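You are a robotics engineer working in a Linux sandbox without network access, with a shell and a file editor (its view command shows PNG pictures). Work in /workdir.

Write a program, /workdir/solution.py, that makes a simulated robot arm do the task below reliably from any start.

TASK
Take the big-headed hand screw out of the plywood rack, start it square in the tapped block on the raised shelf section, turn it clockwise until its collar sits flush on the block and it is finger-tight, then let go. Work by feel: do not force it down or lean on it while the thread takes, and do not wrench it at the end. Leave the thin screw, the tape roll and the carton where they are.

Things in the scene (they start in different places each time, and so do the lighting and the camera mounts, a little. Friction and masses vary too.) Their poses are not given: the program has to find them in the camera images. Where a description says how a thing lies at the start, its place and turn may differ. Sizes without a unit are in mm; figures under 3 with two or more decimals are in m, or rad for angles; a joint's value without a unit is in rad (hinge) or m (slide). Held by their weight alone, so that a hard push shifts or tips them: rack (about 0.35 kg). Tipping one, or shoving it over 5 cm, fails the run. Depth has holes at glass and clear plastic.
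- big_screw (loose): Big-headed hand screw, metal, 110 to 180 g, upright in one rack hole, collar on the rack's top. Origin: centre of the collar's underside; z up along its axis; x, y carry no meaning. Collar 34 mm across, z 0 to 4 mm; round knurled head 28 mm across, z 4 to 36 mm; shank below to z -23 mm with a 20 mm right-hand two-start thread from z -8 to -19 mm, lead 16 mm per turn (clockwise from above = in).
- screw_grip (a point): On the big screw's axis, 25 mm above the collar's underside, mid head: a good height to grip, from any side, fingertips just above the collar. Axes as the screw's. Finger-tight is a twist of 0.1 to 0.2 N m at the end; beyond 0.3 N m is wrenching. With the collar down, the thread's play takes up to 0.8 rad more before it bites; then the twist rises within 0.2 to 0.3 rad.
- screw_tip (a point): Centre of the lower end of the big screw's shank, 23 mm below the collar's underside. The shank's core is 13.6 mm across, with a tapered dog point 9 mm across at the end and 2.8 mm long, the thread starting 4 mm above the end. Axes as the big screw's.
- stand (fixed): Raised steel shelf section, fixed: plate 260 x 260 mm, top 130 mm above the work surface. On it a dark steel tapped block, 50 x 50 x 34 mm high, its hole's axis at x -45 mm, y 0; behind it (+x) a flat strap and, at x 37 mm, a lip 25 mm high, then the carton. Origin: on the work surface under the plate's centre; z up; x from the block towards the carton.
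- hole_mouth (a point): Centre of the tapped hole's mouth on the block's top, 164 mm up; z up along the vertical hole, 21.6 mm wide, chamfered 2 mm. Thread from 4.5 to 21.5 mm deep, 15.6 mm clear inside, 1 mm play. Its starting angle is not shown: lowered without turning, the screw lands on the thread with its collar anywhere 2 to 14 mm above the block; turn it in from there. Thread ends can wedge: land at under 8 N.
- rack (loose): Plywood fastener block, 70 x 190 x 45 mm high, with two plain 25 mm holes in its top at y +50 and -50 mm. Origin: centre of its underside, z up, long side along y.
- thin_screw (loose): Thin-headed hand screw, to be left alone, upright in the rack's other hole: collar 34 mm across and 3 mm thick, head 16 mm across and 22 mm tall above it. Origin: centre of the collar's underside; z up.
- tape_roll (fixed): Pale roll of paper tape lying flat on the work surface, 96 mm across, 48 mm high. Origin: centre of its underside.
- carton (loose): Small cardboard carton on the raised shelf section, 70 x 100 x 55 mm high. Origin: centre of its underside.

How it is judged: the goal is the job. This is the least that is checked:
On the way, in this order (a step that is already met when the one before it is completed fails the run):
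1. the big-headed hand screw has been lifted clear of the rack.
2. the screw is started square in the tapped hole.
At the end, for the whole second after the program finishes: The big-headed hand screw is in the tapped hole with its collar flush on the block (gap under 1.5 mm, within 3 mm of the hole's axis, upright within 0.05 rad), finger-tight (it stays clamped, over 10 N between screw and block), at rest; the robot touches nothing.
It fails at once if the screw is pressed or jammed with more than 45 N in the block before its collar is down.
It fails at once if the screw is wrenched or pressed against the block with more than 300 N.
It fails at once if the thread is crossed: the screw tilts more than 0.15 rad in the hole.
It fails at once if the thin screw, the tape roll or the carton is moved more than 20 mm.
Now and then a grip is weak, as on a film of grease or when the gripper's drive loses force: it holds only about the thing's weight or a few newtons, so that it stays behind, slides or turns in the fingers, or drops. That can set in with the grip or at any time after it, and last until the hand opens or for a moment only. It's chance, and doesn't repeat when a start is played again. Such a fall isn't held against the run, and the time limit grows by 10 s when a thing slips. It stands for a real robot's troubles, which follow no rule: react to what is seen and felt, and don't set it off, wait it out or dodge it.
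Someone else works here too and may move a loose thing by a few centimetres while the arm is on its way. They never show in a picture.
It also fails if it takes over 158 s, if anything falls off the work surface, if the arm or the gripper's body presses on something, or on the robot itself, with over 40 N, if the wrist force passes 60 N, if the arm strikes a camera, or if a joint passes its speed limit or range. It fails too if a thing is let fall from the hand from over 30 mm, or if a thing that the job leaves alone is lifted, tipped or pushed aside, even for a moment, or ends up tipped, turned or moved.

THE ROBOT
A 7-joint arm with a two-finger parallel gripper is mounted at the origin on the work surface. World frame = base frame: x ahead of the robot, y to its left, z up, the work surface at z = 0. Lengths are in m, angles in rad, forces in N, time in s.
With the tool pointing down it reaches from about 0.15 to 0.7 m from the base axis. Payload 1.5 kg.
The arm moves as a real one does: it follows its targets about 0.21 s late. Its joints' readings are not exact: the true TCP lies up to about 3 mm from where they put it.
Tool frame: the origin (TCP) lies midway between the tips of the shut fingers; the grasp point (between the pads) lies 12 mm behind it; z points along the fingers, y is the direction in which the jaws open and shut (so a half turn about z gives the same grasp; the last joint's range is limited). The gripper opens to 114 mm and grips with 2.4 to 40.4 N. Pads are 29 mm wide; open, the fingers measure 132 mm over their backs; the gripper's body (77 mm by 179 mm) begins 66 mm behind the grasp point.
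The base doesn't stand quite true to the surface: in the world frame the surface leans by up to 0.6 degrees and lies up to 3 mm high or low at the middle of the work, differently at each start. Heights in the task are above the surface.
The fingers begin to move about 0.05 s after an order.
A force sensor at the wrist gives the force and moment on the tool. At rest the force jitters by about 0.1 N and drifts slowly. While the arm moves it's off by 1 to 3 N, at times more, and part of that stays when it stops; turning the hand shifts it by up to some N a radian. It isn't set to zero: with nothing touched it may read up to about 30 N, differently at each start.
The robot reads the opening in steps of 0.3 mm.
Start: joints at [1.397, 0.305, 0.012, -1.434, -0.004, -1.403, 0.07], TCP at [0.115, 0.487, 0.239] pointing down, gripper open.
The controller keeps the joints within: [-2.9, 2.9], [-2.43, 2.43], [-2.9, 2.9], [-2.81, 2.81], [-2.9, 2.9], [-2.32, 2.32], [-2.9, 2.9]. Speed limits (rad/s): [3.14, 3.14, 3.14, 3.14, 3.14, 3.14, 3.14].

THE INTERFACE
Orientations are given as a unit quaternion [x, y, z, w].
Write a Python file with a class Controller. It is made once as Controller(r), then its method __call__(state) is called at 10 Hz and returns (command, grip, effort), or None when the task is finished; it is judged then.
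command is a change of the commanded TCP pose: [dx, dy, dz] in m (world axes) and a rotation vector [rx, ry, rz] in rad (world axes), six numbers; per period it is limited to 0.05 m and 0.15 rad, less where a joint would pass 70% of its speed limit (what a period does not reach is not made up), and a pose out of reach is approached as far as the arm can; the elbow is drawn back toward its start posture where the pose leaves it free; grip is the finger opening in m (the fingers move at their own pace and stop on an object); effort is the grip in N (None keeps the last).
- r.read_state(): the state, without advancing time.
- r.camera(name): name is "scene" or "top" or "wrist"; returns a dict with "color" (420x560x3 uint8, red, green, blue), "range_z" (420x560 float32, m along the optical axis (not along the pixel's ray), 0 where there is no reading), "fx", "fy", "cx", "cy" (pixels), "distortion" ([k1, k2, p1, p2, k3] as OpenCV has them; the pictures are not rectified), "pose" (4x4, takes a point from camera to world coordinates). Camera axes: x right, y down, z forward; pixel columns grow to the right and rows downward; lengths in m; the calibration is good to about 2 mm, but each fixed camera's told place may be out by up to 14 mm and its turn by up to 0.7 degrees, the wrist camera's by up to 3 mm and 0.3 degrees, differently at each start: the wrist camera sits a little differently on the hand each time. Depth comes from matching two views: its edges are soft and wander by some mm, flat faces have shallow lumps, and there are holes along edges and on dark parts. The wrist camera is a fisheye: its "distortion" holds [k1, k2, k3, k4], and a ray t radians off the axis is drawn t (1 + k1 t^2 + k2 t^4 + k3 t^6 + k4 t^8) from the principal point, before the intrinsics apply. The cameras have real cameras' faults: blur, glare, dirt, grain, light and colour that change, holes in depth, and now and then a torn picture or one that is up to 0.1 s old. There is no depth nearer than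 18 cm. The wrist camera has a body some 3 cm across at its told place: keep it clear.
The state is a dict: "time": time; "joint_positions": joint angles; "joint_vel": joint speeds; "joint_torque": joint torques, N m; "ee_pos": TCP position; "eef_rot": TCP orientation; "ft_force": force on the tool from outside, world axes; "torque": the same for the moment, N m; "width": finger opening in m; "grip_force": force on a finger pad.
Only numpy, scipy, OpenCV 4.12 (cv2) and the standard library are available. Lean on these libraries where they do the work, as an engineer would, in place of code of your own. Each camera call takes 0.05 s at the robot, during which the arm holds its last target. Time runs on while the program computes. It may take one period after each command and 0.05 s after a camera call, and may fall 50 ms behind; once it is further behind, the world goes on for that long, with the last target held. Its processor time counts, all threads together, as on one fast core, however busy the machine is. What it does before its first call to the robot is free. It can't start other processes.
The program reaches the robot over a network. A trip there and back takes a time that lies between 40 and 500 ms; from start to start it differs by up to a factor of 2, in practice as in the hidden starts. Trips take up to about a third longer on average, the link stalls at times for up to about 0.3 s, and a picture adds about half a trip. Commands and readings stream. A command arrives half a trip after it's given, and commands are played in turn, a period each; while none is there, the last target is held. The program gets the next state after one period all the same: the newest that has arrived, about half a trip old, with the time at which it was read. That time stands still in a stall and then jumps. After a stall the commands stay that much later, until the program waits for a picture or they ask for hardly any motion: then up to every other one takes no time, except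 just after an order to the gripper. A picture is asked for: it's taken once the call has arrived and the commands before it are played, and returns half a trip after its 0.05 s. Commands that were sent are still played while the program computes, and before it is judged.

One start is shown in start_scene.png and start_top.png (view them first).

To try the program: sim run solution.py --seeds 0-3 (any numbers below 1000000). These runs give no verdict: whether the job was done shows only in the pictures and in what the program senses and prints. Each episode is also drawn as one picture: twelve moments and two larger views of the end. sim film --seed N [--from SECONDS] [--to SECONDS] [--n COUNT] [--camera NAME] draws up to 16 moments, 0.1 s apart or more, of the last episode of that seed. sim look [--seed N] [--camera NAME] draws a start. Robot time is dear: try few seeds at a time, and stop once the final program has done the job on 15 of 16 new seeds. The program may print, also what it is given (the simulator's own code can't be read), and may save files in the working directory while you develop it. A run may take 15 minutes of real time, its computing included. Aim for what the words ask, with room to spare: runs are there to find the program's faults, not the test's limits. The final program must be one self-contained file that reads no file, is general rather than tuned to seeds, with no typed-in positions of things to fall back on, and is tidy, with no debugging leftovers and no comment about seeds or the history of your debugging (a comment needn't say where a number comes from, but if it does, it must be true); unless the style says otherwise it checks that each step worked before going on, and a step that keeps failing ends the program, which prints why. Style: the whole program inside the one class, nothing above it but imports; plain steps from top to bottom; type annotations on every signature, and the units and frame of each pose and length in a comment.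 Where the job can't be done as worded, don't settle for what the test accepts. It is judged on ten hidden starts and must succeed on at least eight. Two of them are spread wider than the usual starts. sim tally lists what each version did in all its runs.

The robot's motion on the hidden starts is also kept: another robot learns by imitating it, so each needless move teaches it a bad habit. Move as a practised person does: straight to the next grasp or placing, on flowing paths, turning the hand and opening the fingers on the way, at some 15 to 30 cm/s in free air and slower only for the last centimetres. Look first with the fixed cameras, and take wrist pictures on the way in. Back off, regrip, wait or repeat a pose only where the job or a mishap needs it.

View /workdir/start_scene.png

View /workdir/start_top.png

```bash
cd /workdir; ls -la; sim --help; sim run --help; sim look --help; sim film --help; nproc; python3 -c "import cv2,scipy,numpy;print(cv2.__version__,scipy.__version__,numpy.__version__)"; python3 -c "import matplotlib"
```

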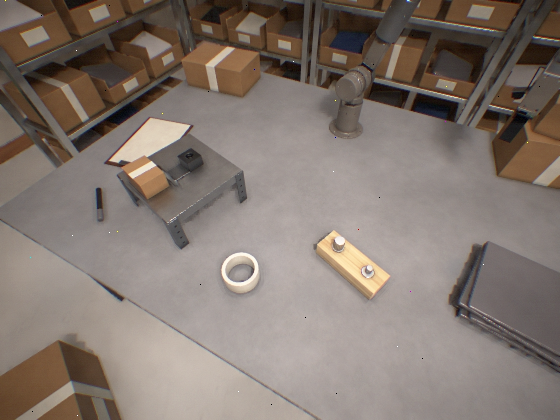

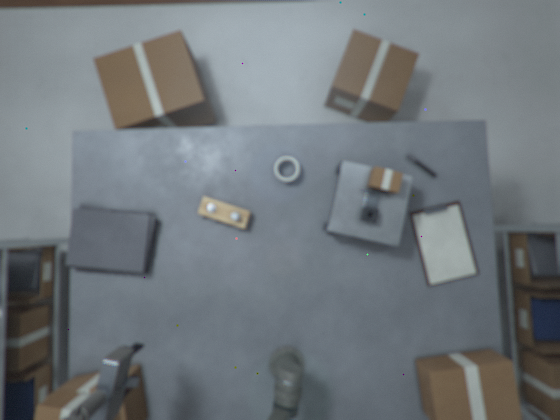

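```text
total 632
drwxr-xr-x  3 agent agent   4096 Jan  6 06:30 .
drwxr-xr-x 23 root  root    4096 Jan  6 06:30 ..
drwxr-xr-x  2 agent agent   4096 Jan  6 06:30 pics
-rw-r--r--  1 agent agent 336613 Jan  1  1970 start_scene.png
-rw-r--r--  1 agent agent 292663 Jan  1  1970 start_top.png
usage: sim [-h] {run,look,film,tally} ...

positional arguments:
  {run,look,film,tally}

options:
  -h, --help            show this help message and exit
usage: sim run [-h] [--seeds SEEDS] [--film] program

positional arguments:
  program

options:
  -h, --help     show this help message and exit
  --seeds SEEDS
  --film
usage: sim look [-h] [--seed SEED] [--camera CAMERA]

options:
  -h, --help       show this help message and exit
  --seed SEED
  --camera CAMERA
usage: sim film [-h] [--seed SEED] [--from START] [--to STOP] [--n N]
                [--camera CAMERA]

options:
  -h, --help       show this help message and exit
  --seed SEED
  --from START
  --to STOP
  --n N
  --camera CAMERA
4
4.12.0 1.16.1 2.3.5
Traceback (most recent call last):
  File "<string>", line 1, in <module>
    import matplotlib
ModuleNotFoundError: No module named 'matplotlib'
```

```bash
cd /workdir; mkdir -p d; cat > cap.py <<'E'
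import numpy as np, pickle, time, os
class Controller:
    def __init__(s,r):
        s.r=r; s.n=0
    def __call__(s,st):
        d={'st':st}
        for c in ['scene','top','wrist']:
            d[c]=s.r.camera(c); print(c,s.r.read_state()['time'])
        i=len([f for f in os.listdir('d') if f.startswith('cap')])
        pickle.dump(d,open(f'd/cap{i}.pkl','wb'))
        np.set_printoptions(precision=4,suppress=True)
        if i==0: print(st)
        for c in ['scene','top','wrist']:
            if i==0: print(c,{k:v for k,v in d[c].items() if k not in('color','range_z')})
        return None
E
sim run cap.py --seeds 0-3; ls pics d; sim look --seed 1 --camera wrist
```

```text
seed 0: ran (3.13 s)
  peaks (forces smoothed over 0.04 s; joint_speed as a share of its limit): {'wrist_N': 0.02, 'joint_speed': 0.0}
  printed:
    scene 0.4083
    top 0.9917
    wrist 1.6333
seed 1: ran (2.92 s)
  peaks (forces smoothed over 0.04 s; joint_speed as a share of its limit): {'wrist_N': 0.35, 'joint_speed': 0.01}
  printed:
    scene 0.3667
    top 0.8833
    wrist 1.4583
seed 2: ran (2.93 s)
  peaks (forces smoothed over 0.04 s; joint_speed as a share of its limit): {'wrist_N': 0.03, 'joint_speed': 0.0}
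  printed:
    scene 0.3833
    top 0.925
    wrist 1.4417
    {'time': 0.0, 'joint_positions': array([ 1.3977,  0.3049,  0.0145, -1.4339, -0.0002, -1.3999,  0.0688]), 'joint_vel': array([ 0.0016,  0.0002,  0.0013, -0.0007, -0.0012, -0.0004,  0.0001]), 'joint_torque': array([ -0.0502, -20.0347,  -0.6081,  10.5321,  -0.4699,  -0.025 ,
             0.0037]), 'ee_pos': array([0.1123, 0.4882, 0.2383]), 'eef_rot': array([ 0.783 ,  0.622 , -0.0004, -0.0025]), 'ft_force': array([ -0.5329,  -5.1846, -20.1377]), 'torque': array([ 0.144 ,  0.2916, -0.08  ]), 'grip_force': 0.0, 'width': 0.11416299999999999}
    scene {'fx': 287.7, 'fy': 287.7, 'cx': 279.5, 'cy': 209.5, 'distortion': array([-0.0076,  0.0103,  0.    ,  0.    ,  0.    ]), 'pose': array([[-0.5314,  0.6889, -0.493 ,  0.9941],
           [ 0.8471,  0.43  , -0.3122,  0.2429],
           [-0.0031, -0.5835, -0.8121,  0.7245],
           [ 0.    ,  0.    ,  0.    ,  1.    ]])}
    top {'fx': 320.4075, 'fy': 320.45125, 'cx': 281.24125000000004, 'cy': 205.66750000000002, 'distortion': array([-0.033 ,  0.0374,  0.0003, -0.0001, -0.013 ]), 'pose': array([[ 0.0133, -0.9974,  0.0705,  0.5414],
           [-0.9998, -0.0144, -0.0157,  0.0176],
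           [ 0.0167, -0.0703, -0.9974,  1.2874],
           [ 0.    ,  0.    ,  0.    ,  1.    ]])}
    wrist {'fx': 186.375, 'fy': 186.4625, 'cx': 279.5, 'cy': 209.5, 'distortion': array([-0.0129, -0.0052,  0.    ,  0.    ]), 'pose': array([[ 0.9742, -0.2167, -0.0633,  0.1347],
           [-0.2258, -0.9397, -0.257 ,  0.5593],
           [-0.0038,  0.2646, -0.9643,  0.4005],
           [ 0.    ,  0.    ,  0.    ,  1.    ]])}
seed 3: ran (3.02 s)
  peaks (forces smoothed over 0.04 s; joint_speed as a share of its limit): {'wrist_N': 0.45, 'joint_speed': 0.01}
  printed:
    scene 0.4083
    top 0.9583
    wrist 1.525
4 run
d:
cap0.pkl
cap1.pkl
cap2.pkl
cap3.pkl

pics:
picture: /workdir/pics/look_1.png
```

```bash
cd /workdir; cat > v.py <<'E'
import pickle,cv2,numpy as np
rows=[]
for i in range(4):
    d=pickle.load(open(f'd/cap{i}.pkl','rb'))
    rows.append(np.hstack([d[c]['color'][...,::-1] for c in ['scene','top','wrist']]))
    print(d['st']['ee_pos'],[d[c]['pose'][:3,3].round(3) for c in ['scene','top','wrist']])
cv2.imwrite('a.png',np.vstack(rows))
E
python3 v.py
```

View /workdir/a.png

```text
[0.11230765 0.48821715 0.23828605] [array([0.994, 0.243, 0.725]), array([0.541, 0.018, 1.287]), array([0.135, 0.559, 0.4  ])]
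[0.11334256 0.48807286 0.23593396] [array([0.99 , 0.232, 0.727]), array([0.543, 0.007, 1.284]), array([0.136, 0.56 , 0.398])]
[0.11082466 0.48664079 0.23647138] [array([0.991, 0.217, 0.696]), array([0.536, 0.014, 1.274]), array([0.134, 0.558, 0.398])]
[0.1121084  0.48787776 0.23829513] [array([0.979, 0.231, 0.749]), array([ 0.553, -0.007,  1.262]), array([0.135, 0.559, 0.4  ])]
```

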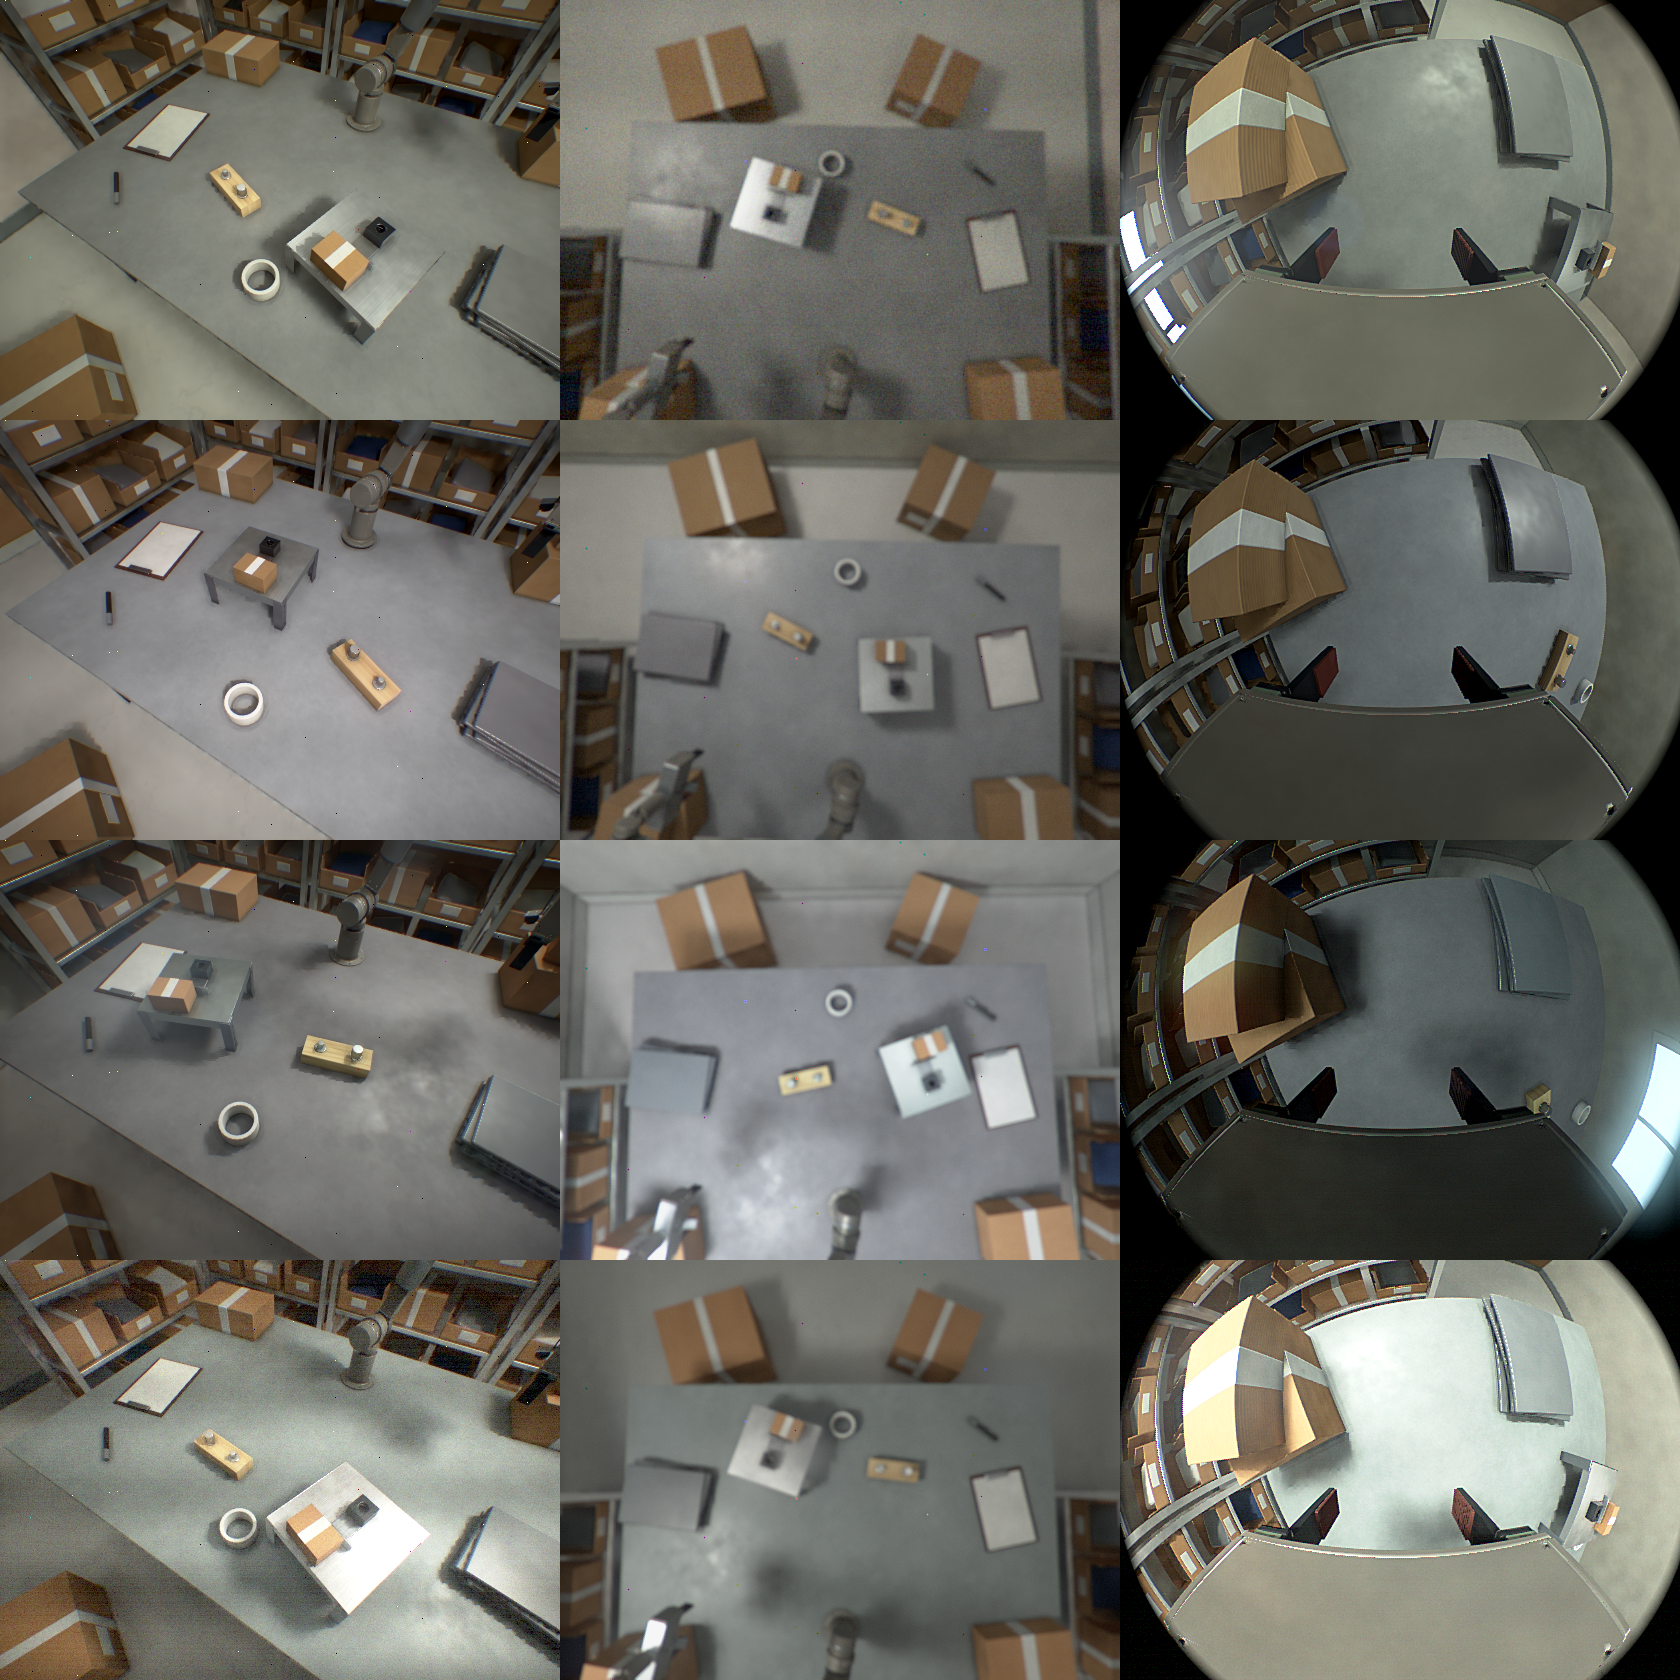

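```bash
cd /workdir; cat > lib.py <<'E'
import pickle,cv2,numpy as np
np.set_printoptions(precision=4,suppress=True,linewidth=160)
def rays(c):
    K=np.array([[c['fx'],0,c['cx']],[0,c['fy'],c['cy']],[0,0,1]])
    u,v=np.meshgrid(np.arange(560.),np.arange(420.))
    p=np.stack([u,v],-1).reshape(-1,1,2)
    D=np.array(c['distortion'],float)
    n=cv2.fisheye.undistortPoints(p,K,D) if len(D)==4 else cv2.undistortPoints(p,K,D)
    return np.concatenate([n.reshape(420,560,2),np.ones((420,560,1))],-1)
def cloud(c):
    P=rays(c)*c['range_z'][...,None]
    return P@c['pose'][:3,:3].T+c['pose'][:3,3], c['range_z']>0
def cm(z,lo,hi,ok):
    im=cv2.applyColorMap(np.clip((z-lo)/(hi-lo)*255,0,255).astype(np.uint8),cv2.COLORMAP_TURBO); im[~ok]=0; return im
E
cat > v.py <<'E'
from lib import *
rows=[]
for i in range(4):
    d=pickle.load(open(f'd/cap{i}.pkl','rb'))
    r=[]
    for c in ['scene','top','wrist']:
        P,ok=cloud(d[c]); r.append(cm(P[...,2],-.02,.2,ok))
    rows.append(np.hstack(r))
cv2.imwrite('a.png',np.vstack(rows))
E
python3 v.py
```

View /workdir/a.png

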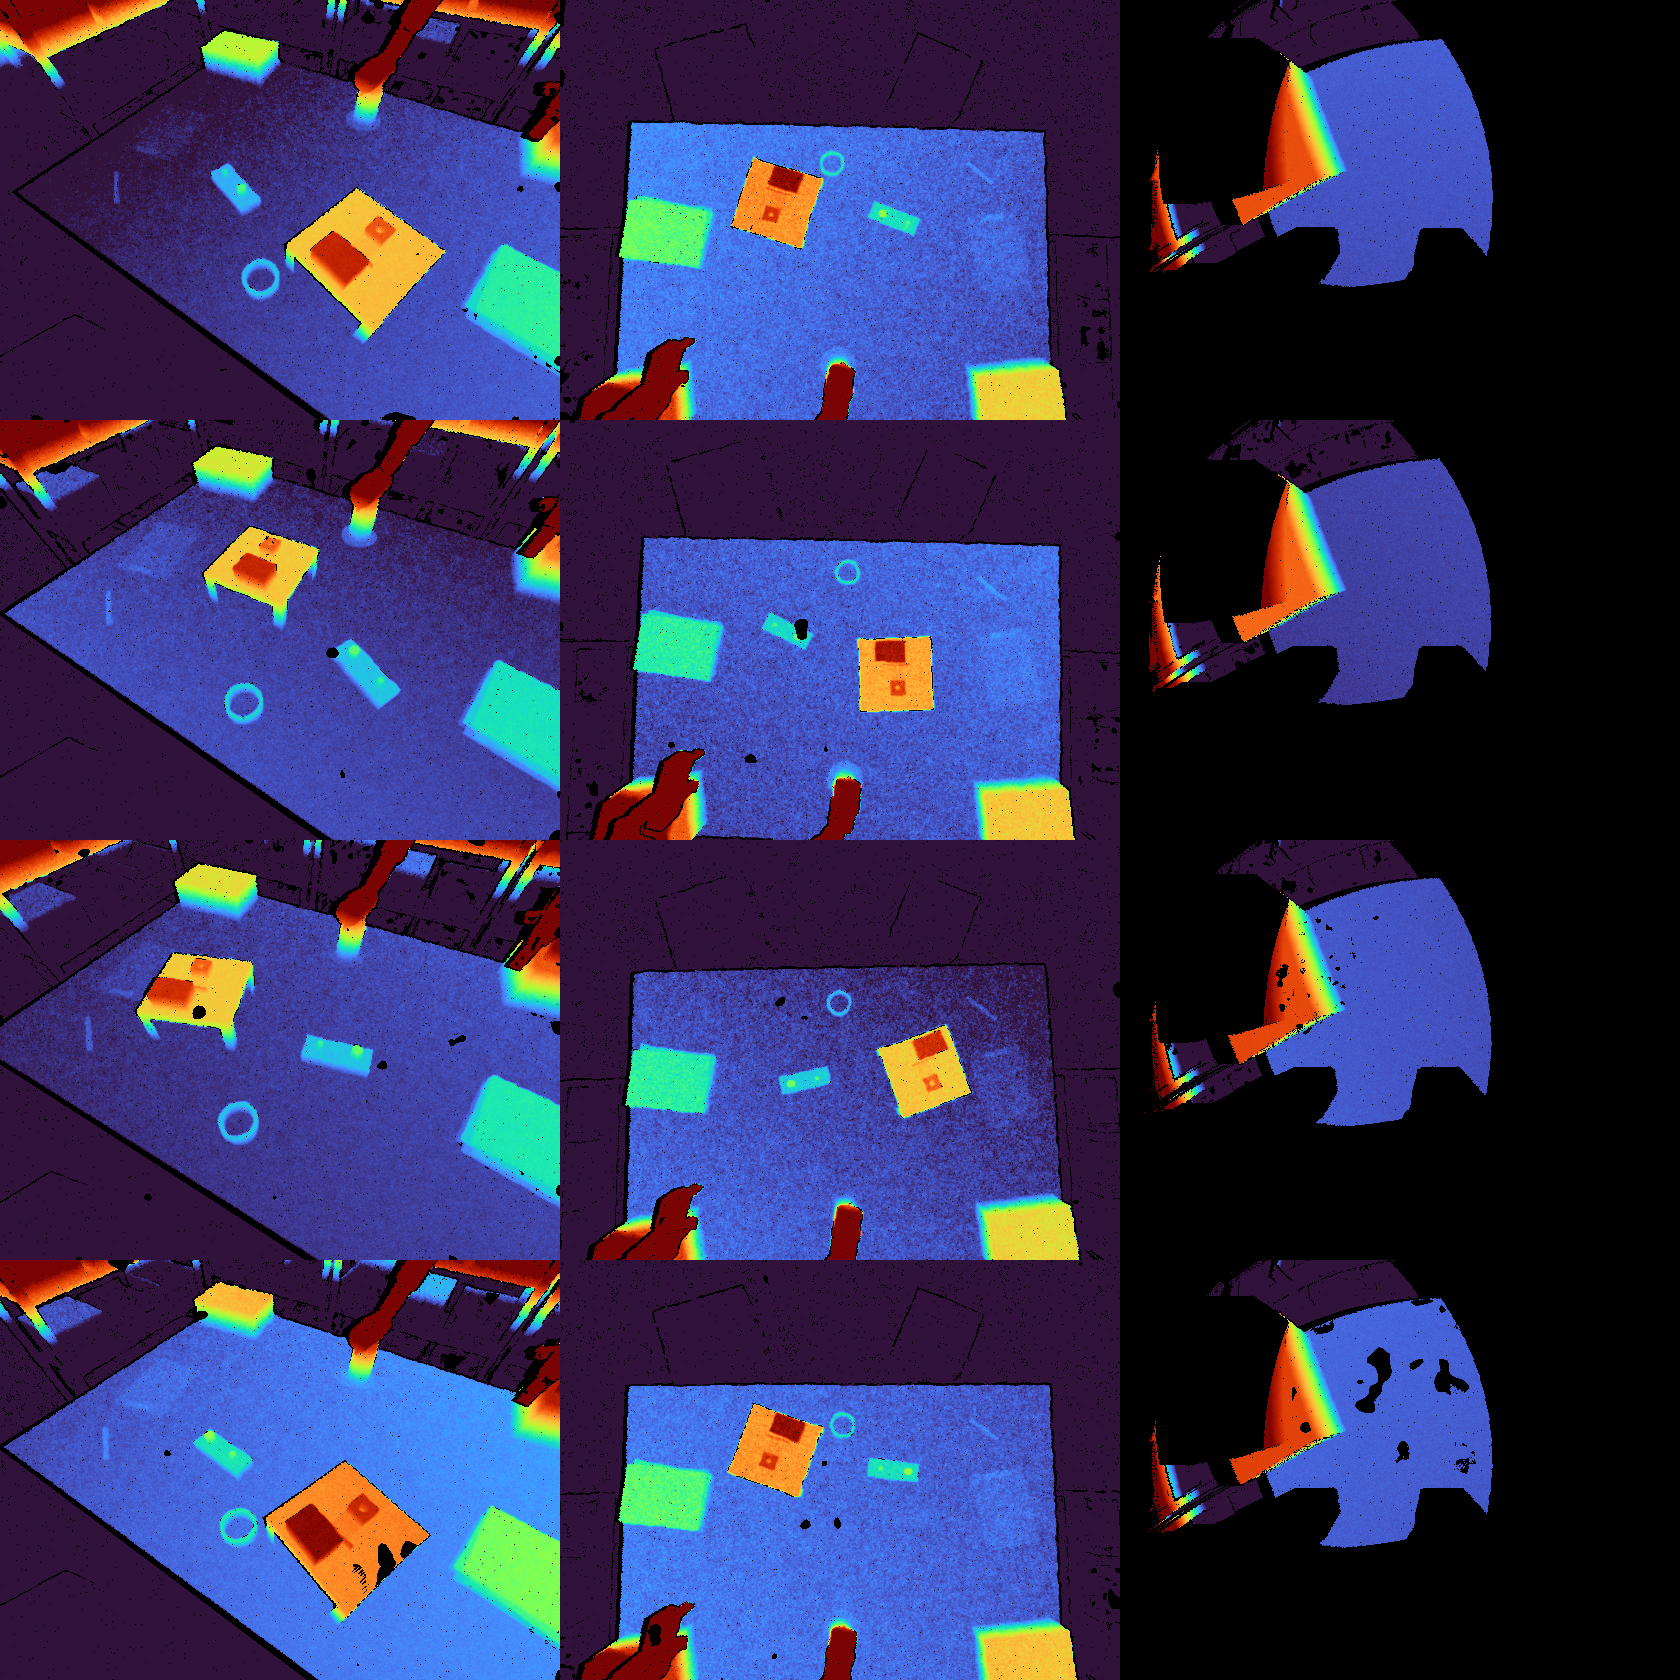

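```bash
cd /workdir; cat > base.py <<'E'
import numpy as np, cv2, pickle, os, time
from scipy.spatial.transform import Rotation
class Base:
    def __init__(s,r):
        s.r=r; s.gen=None; s.log=[]; s.pics=[]; s.grip=0.114; s.effort=20.; s.tag=''
    def __call__(s,st):
        s.st=st
        if s.gen is None:
            s.pos=np.array(st['ee_pos']); s.rot=Rotation.from_quat(st['eef_rot'])
            m=s.rot.as_matrix(); s.yaw=np.arctan2(m[1,0],m[0,0]); s.gen=s.run()
        c=next(s.gen,None)
        s.log.append(dict(st,cp=s.pos.copy(),cy=s.yaw,tag=s.tag,cg=s.grip))
        if c is None:
            pickle.dump(dict(log=s.log,pics=s.pics),open(f'd/{s.name}_{s.key}.pkl','wb')); print(s.key)
            return None
        return c,s.grip,s.effort
    def pic(s,n):
        c=s.r.camera(n); s.pics.append(dict(c,name=n,st=s.r.read_state(),tag=s.tag)); return c
    def to(s,p,yaw):
        R=Rotation.from_euler('xz',[np.pi,yaw])
        c=np.r_[p-s.pos,(R*s.rot.inv()).as_rotvec()]; s.pos=np.array(p); s.rot=R; s.yaw=yaw
        return c
    def move(s,p,yaw,v=.25,w=1.1):
        p0,y0=s.pos.copy(),s.yaw; p=np.array(p)
        n=int(np.ceil(max(np.linalg.norm(p-p0)/v,abs(yaw-y0)/w*1.2,.4)*13))
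        for i in range(1,n+1):
            t=i/n; a=t*t*(3-2*t); yield s.to(p0+a*(p-p0),y0+a*(yaw-y0))
    def wait(s,n):
        for _ in range(n): yield np.zeros(6)
    @staticmethod
    def cloud(c):
        v,u=np.nonzero(c['range_z']>0)
        K=np.array([[c['fx'],0,c['cx']],[0,c['fy'],c['cy']],[0,0,1]]); D=np.array(c['distortion'],float)
        p=np.stack([u,v],-1).astype(np.float32)[:,None]
        n=(cv2.fisheye.undistortPoints if len(D)==4 else cv2.undistortPoints)(p,K,D)[:,0]
        z=c['range_z'][v,u]
        return np.c_[n*z[:,None],z]@c['pose'][:3,:3].T+c['pose'][:3,3]
    @staticmethod
    def level(P):
        Q=P[(P[:,0]>0)&(np.hypot(P[:,0],P[:,1])<.8)&(abs(P[:,2])<.05)][::7]
        A=np.c_[Q[:,:2],np.ones(len(Q))]; k=np.ones(len(Q),bool)
        for tol in (.02,.012,.008,.008):
            w=np.linalg.lstsq(A[k],Q[k,2],rcond=None)[0]; k=abs(A@w-Q[:,2])<tol
        return w
    @classmethod
    def coarse(s,c):
        P=s.cloud(c); w=s.level(P); P[:,2]-=P[:,:2]@w[:2]+w[2]
        P=P[(np.hypot(P[:,0],P[:,1])<.9)]
        def rects(lo,hi):
            Q=P[(P[:,2]>lo)&(P[:,2]<hi)]; ij=((Q[:,:2]+.9)/.005).astype(int)
            m=np.zeros((361,361),np.uint8); m[ij[:,0],ij[:,1]]=1
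            m=cv2.morphologyEx(m,cv2.MORPH_CLOSE,np.ones((3,3))); m=cv2.morphologyEx(m,cv2.MORPH_OPEN,np.ones((3,3)))
            n,l=cv2.connectedComponents(m); lab=l[ij[:,0],ij[:,1]]
            for k in range(1,n):
                q=Q[lab==k]
                if len(q)>100: yield cv2.minAreaRect(q[:,:2].astype(np.float32))
        rack=min(rects(.033,.1),key=lambda r:abs(min(r[1])-.07)+abs(max(r[1])-.19))
        stand=min(rects(.118,.2),key=lambda r:abs(min(r[1])-.26)+abs(max(r[1])-.26))
        a=np.radians(rack[2])+(np.pi/2 if rack[1][0]<rack[1][1] else 0); a%=np.pi
        e=[np.array(rack[0])+k*.05*np.array([np.cos(a),np.sin(a)]) for k in(1,-1)]
        sc=[np.clip(P[np.linalg.norm(P[:,:2]-x,axis=1)<.02,2]-.045,0,1).mean() for x in e]
        h=[np.array(stand[0])+.045*np.array([np.cos(b),np.sin(b)]) for b in np.radians(stand[2])+np.arange(4)*np.pi/2]
        hs=[(abs(P[np.linalg.norm(P[:,:2]-x,axis=1)<.025,2]-.162)<.008).mean() for x in h]
        return dict(w=w,rack=rack,stand=stand,a=a,screw=e[np.argmax(sc)],sc=sc,hole=h[np.argmax(hs)],hs=hs)
E
cat > v.py <<'E'
from lib import *; from base import *
for i in range(4):
    d=pickle.load(open(f'd/cap{i}.pkl','rb'))
    for c in ['scene','top']:
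        t=time.time();o=Base.coarse(d[c]); print(i,c,round(time.time()-t,3),{k:(np.hstack(v).round(3) if k in('rack','stand') else np.round(v,3)) for k,v in o.items()})
    T=np.eye(4);T[:3,:3]=Rotation.from_quat(d['st']['eef_rot']).as_matrix();T[:3,3]=d['st']['ee_pos']
    print(np.linalg.inv(T)@d['wrist']['pose'])
E
python3 v.py
```

```text
0 scene 0.069 {'w': array([ 0.001,  0.018, -0.01 ]), 'rack': array([ 0.566, -0.202,  0.202,  0.075, 69.342]), 'stand': array([ 0.613,  0.238,  0.263,  0.272, 73.874]), 'a': np.float64(1.21), 'screw': array([ 0.584, -0.155]), 'sc': array([0.02 , 0.009]), 'hole': array([0.569, 0.251]), 'hs': array([0.   , 0.871, 0.   , 0.024])}
0 top 0.05 {'w': array([0.006, 0.009, 0.005]), 'rack': array([ 0.585, -0.207,  0.189,  0.071, 69.746]), 'stand': array([ 0.632,  0.233,  0.261,  0.261, 74.057]), 'a': np.float64(1.217), 'screw': array([ 0.602, -0.16 ]), 'sc': array([0.021, 0.007]), 'hole': array([0.589, 0.245]), 'hs': array([0.   , 0.821, 0.   , 0.035])}
[[ 0.0003 -0.9637 -0.2671  0.0748]
 [ 1.      0.0002  0.0006  0.005 ]
 [-0.0006 -0.2671  0.9637 -0.162 ]
 [ 0.      0.      0.      1.    ]]
1 scene 0.051 {'w': array([ 0.012, -0.002, -0.013]), 'rack': array([ 0.572,  0.238,  0.194,  0.079, 63.772]), 'stand': array([ 0.427, -0.173,  0.273,  0.272,  3.04 ]), 'a': np.float64(1.113), 'screw': array([0.55 , 0.193]), 'sc': array([0.008, 0.02 ]), 'hole': array([ 0.382, -0.175]), 'hs': array([0.019, 0.   , 0.907, 0.   ])}
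1 top 0.049 {'w': array([ 0.008, -0.005, -0.   ]), 'rack': array([ 0.575,  0.229,  0.188,  0.07 , 64.872]), 'stand': array([ 0.427, -0.183,  0.258,  0.263,  2.885]), 'a': np.float64(1.132), 'screw': array([0.554, 0.183]), 'sc': array([0.005, 0.017]), 'hole': array([ 0.382, -0.185]), 'hs': array([0.067, 0.   , 0.799, 0.   ])}
[[ 0.0001 -0.9637 -0.267   0.0748]
 [ 1.     -0.0001  0.0006  0.0052]
 [-0.0006 -0.267   0.9637 -0.162 ]
 [ 0.      0.      0.      1.    ]]
2 scene 0.05 {'w': array([-0.006,  0.005, -0.004]), 'rack': array([ 0.496,  0.145,  0.082,  0.192, 11.429]), 'stand': array([ 0.523, -0.298,  0.276,  0.267, 17.92 ]), 'a': np.float64(1.77), 'screw': array([0.486, 0.194]), 'sc': array([0.021, 0.007]), 'hole': array([ 0.48 , -0.312]), 'hs': array([0.094, 0.006, 0.925, 0.   ])}
2 top 0.046 {'w': array([-0.011,  0.009,  0.   ]), 'rack': array([ 0.483,  0.165,  0.07 ,  0.191, 11.597]), 'stand': array([ 0.512, -0.279,  0.263,  0.262, 17.799]), 'a': np.float64(1.773), 'screw': array([0.473, 0.214]), 'sc': array([0.023, 0.008]), 'hole': array([ 0.469, -0.293]), 'hs': array([0.061, 0.   , 0.778, 0.   ])}
[[ 0.0002 -0.9636 -0.2673  0.0747]
 [ 1.     -0.0001  0.0009  0.0051]
 [-0.0009 -0.2673  0.9636 -0.162 ]
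 [ 0.      0.      0.      1.    ]]
3 scene 0.049 {'w': array([-0.008,  0.013,  0.016]), 'rack': array([ 0.59 , -0.204,  0.196,  0.074, 81.692]), 'stand': array([ 0.661,  0.227,  0.265,  0.271, 69.82 ]), 'a': np.float64(1.426), 'screw': array([ 0.582, -0.254]), 'sc': array([0.008, 0.019]), 'hole': array([0.619, 0.243]), 'hs': array([0.   , 0.881, 0.   , 0.095])}
3 top 0.045 {'w': array([-0.003,  0.007,  0.009]), 'rack': array([ 0.607, -0.199,  0.19 ,  0.07 , 82.429]), 'stand': array([ 0.68 ,  0.232,  0.261,  0.263, 70.728]), 'a': np.float64(1.439), 'screw': array([ 0.6  , -0.249]), 'sc': array([0.006, 0.019]), 'hole': array([0.638, 0.247]), 'hs': array([0.   , 0.794, 0.   , 0.051])}
[[ 0.0004 -0.9637 -0.2671  0.0748]
 [ 1.      0.0002  0.0007  0.005 ]
 [-0.0006 -0.2671  0.9637 -0.162 ]
 [ 0.      0.      0.      1.    ]]
```

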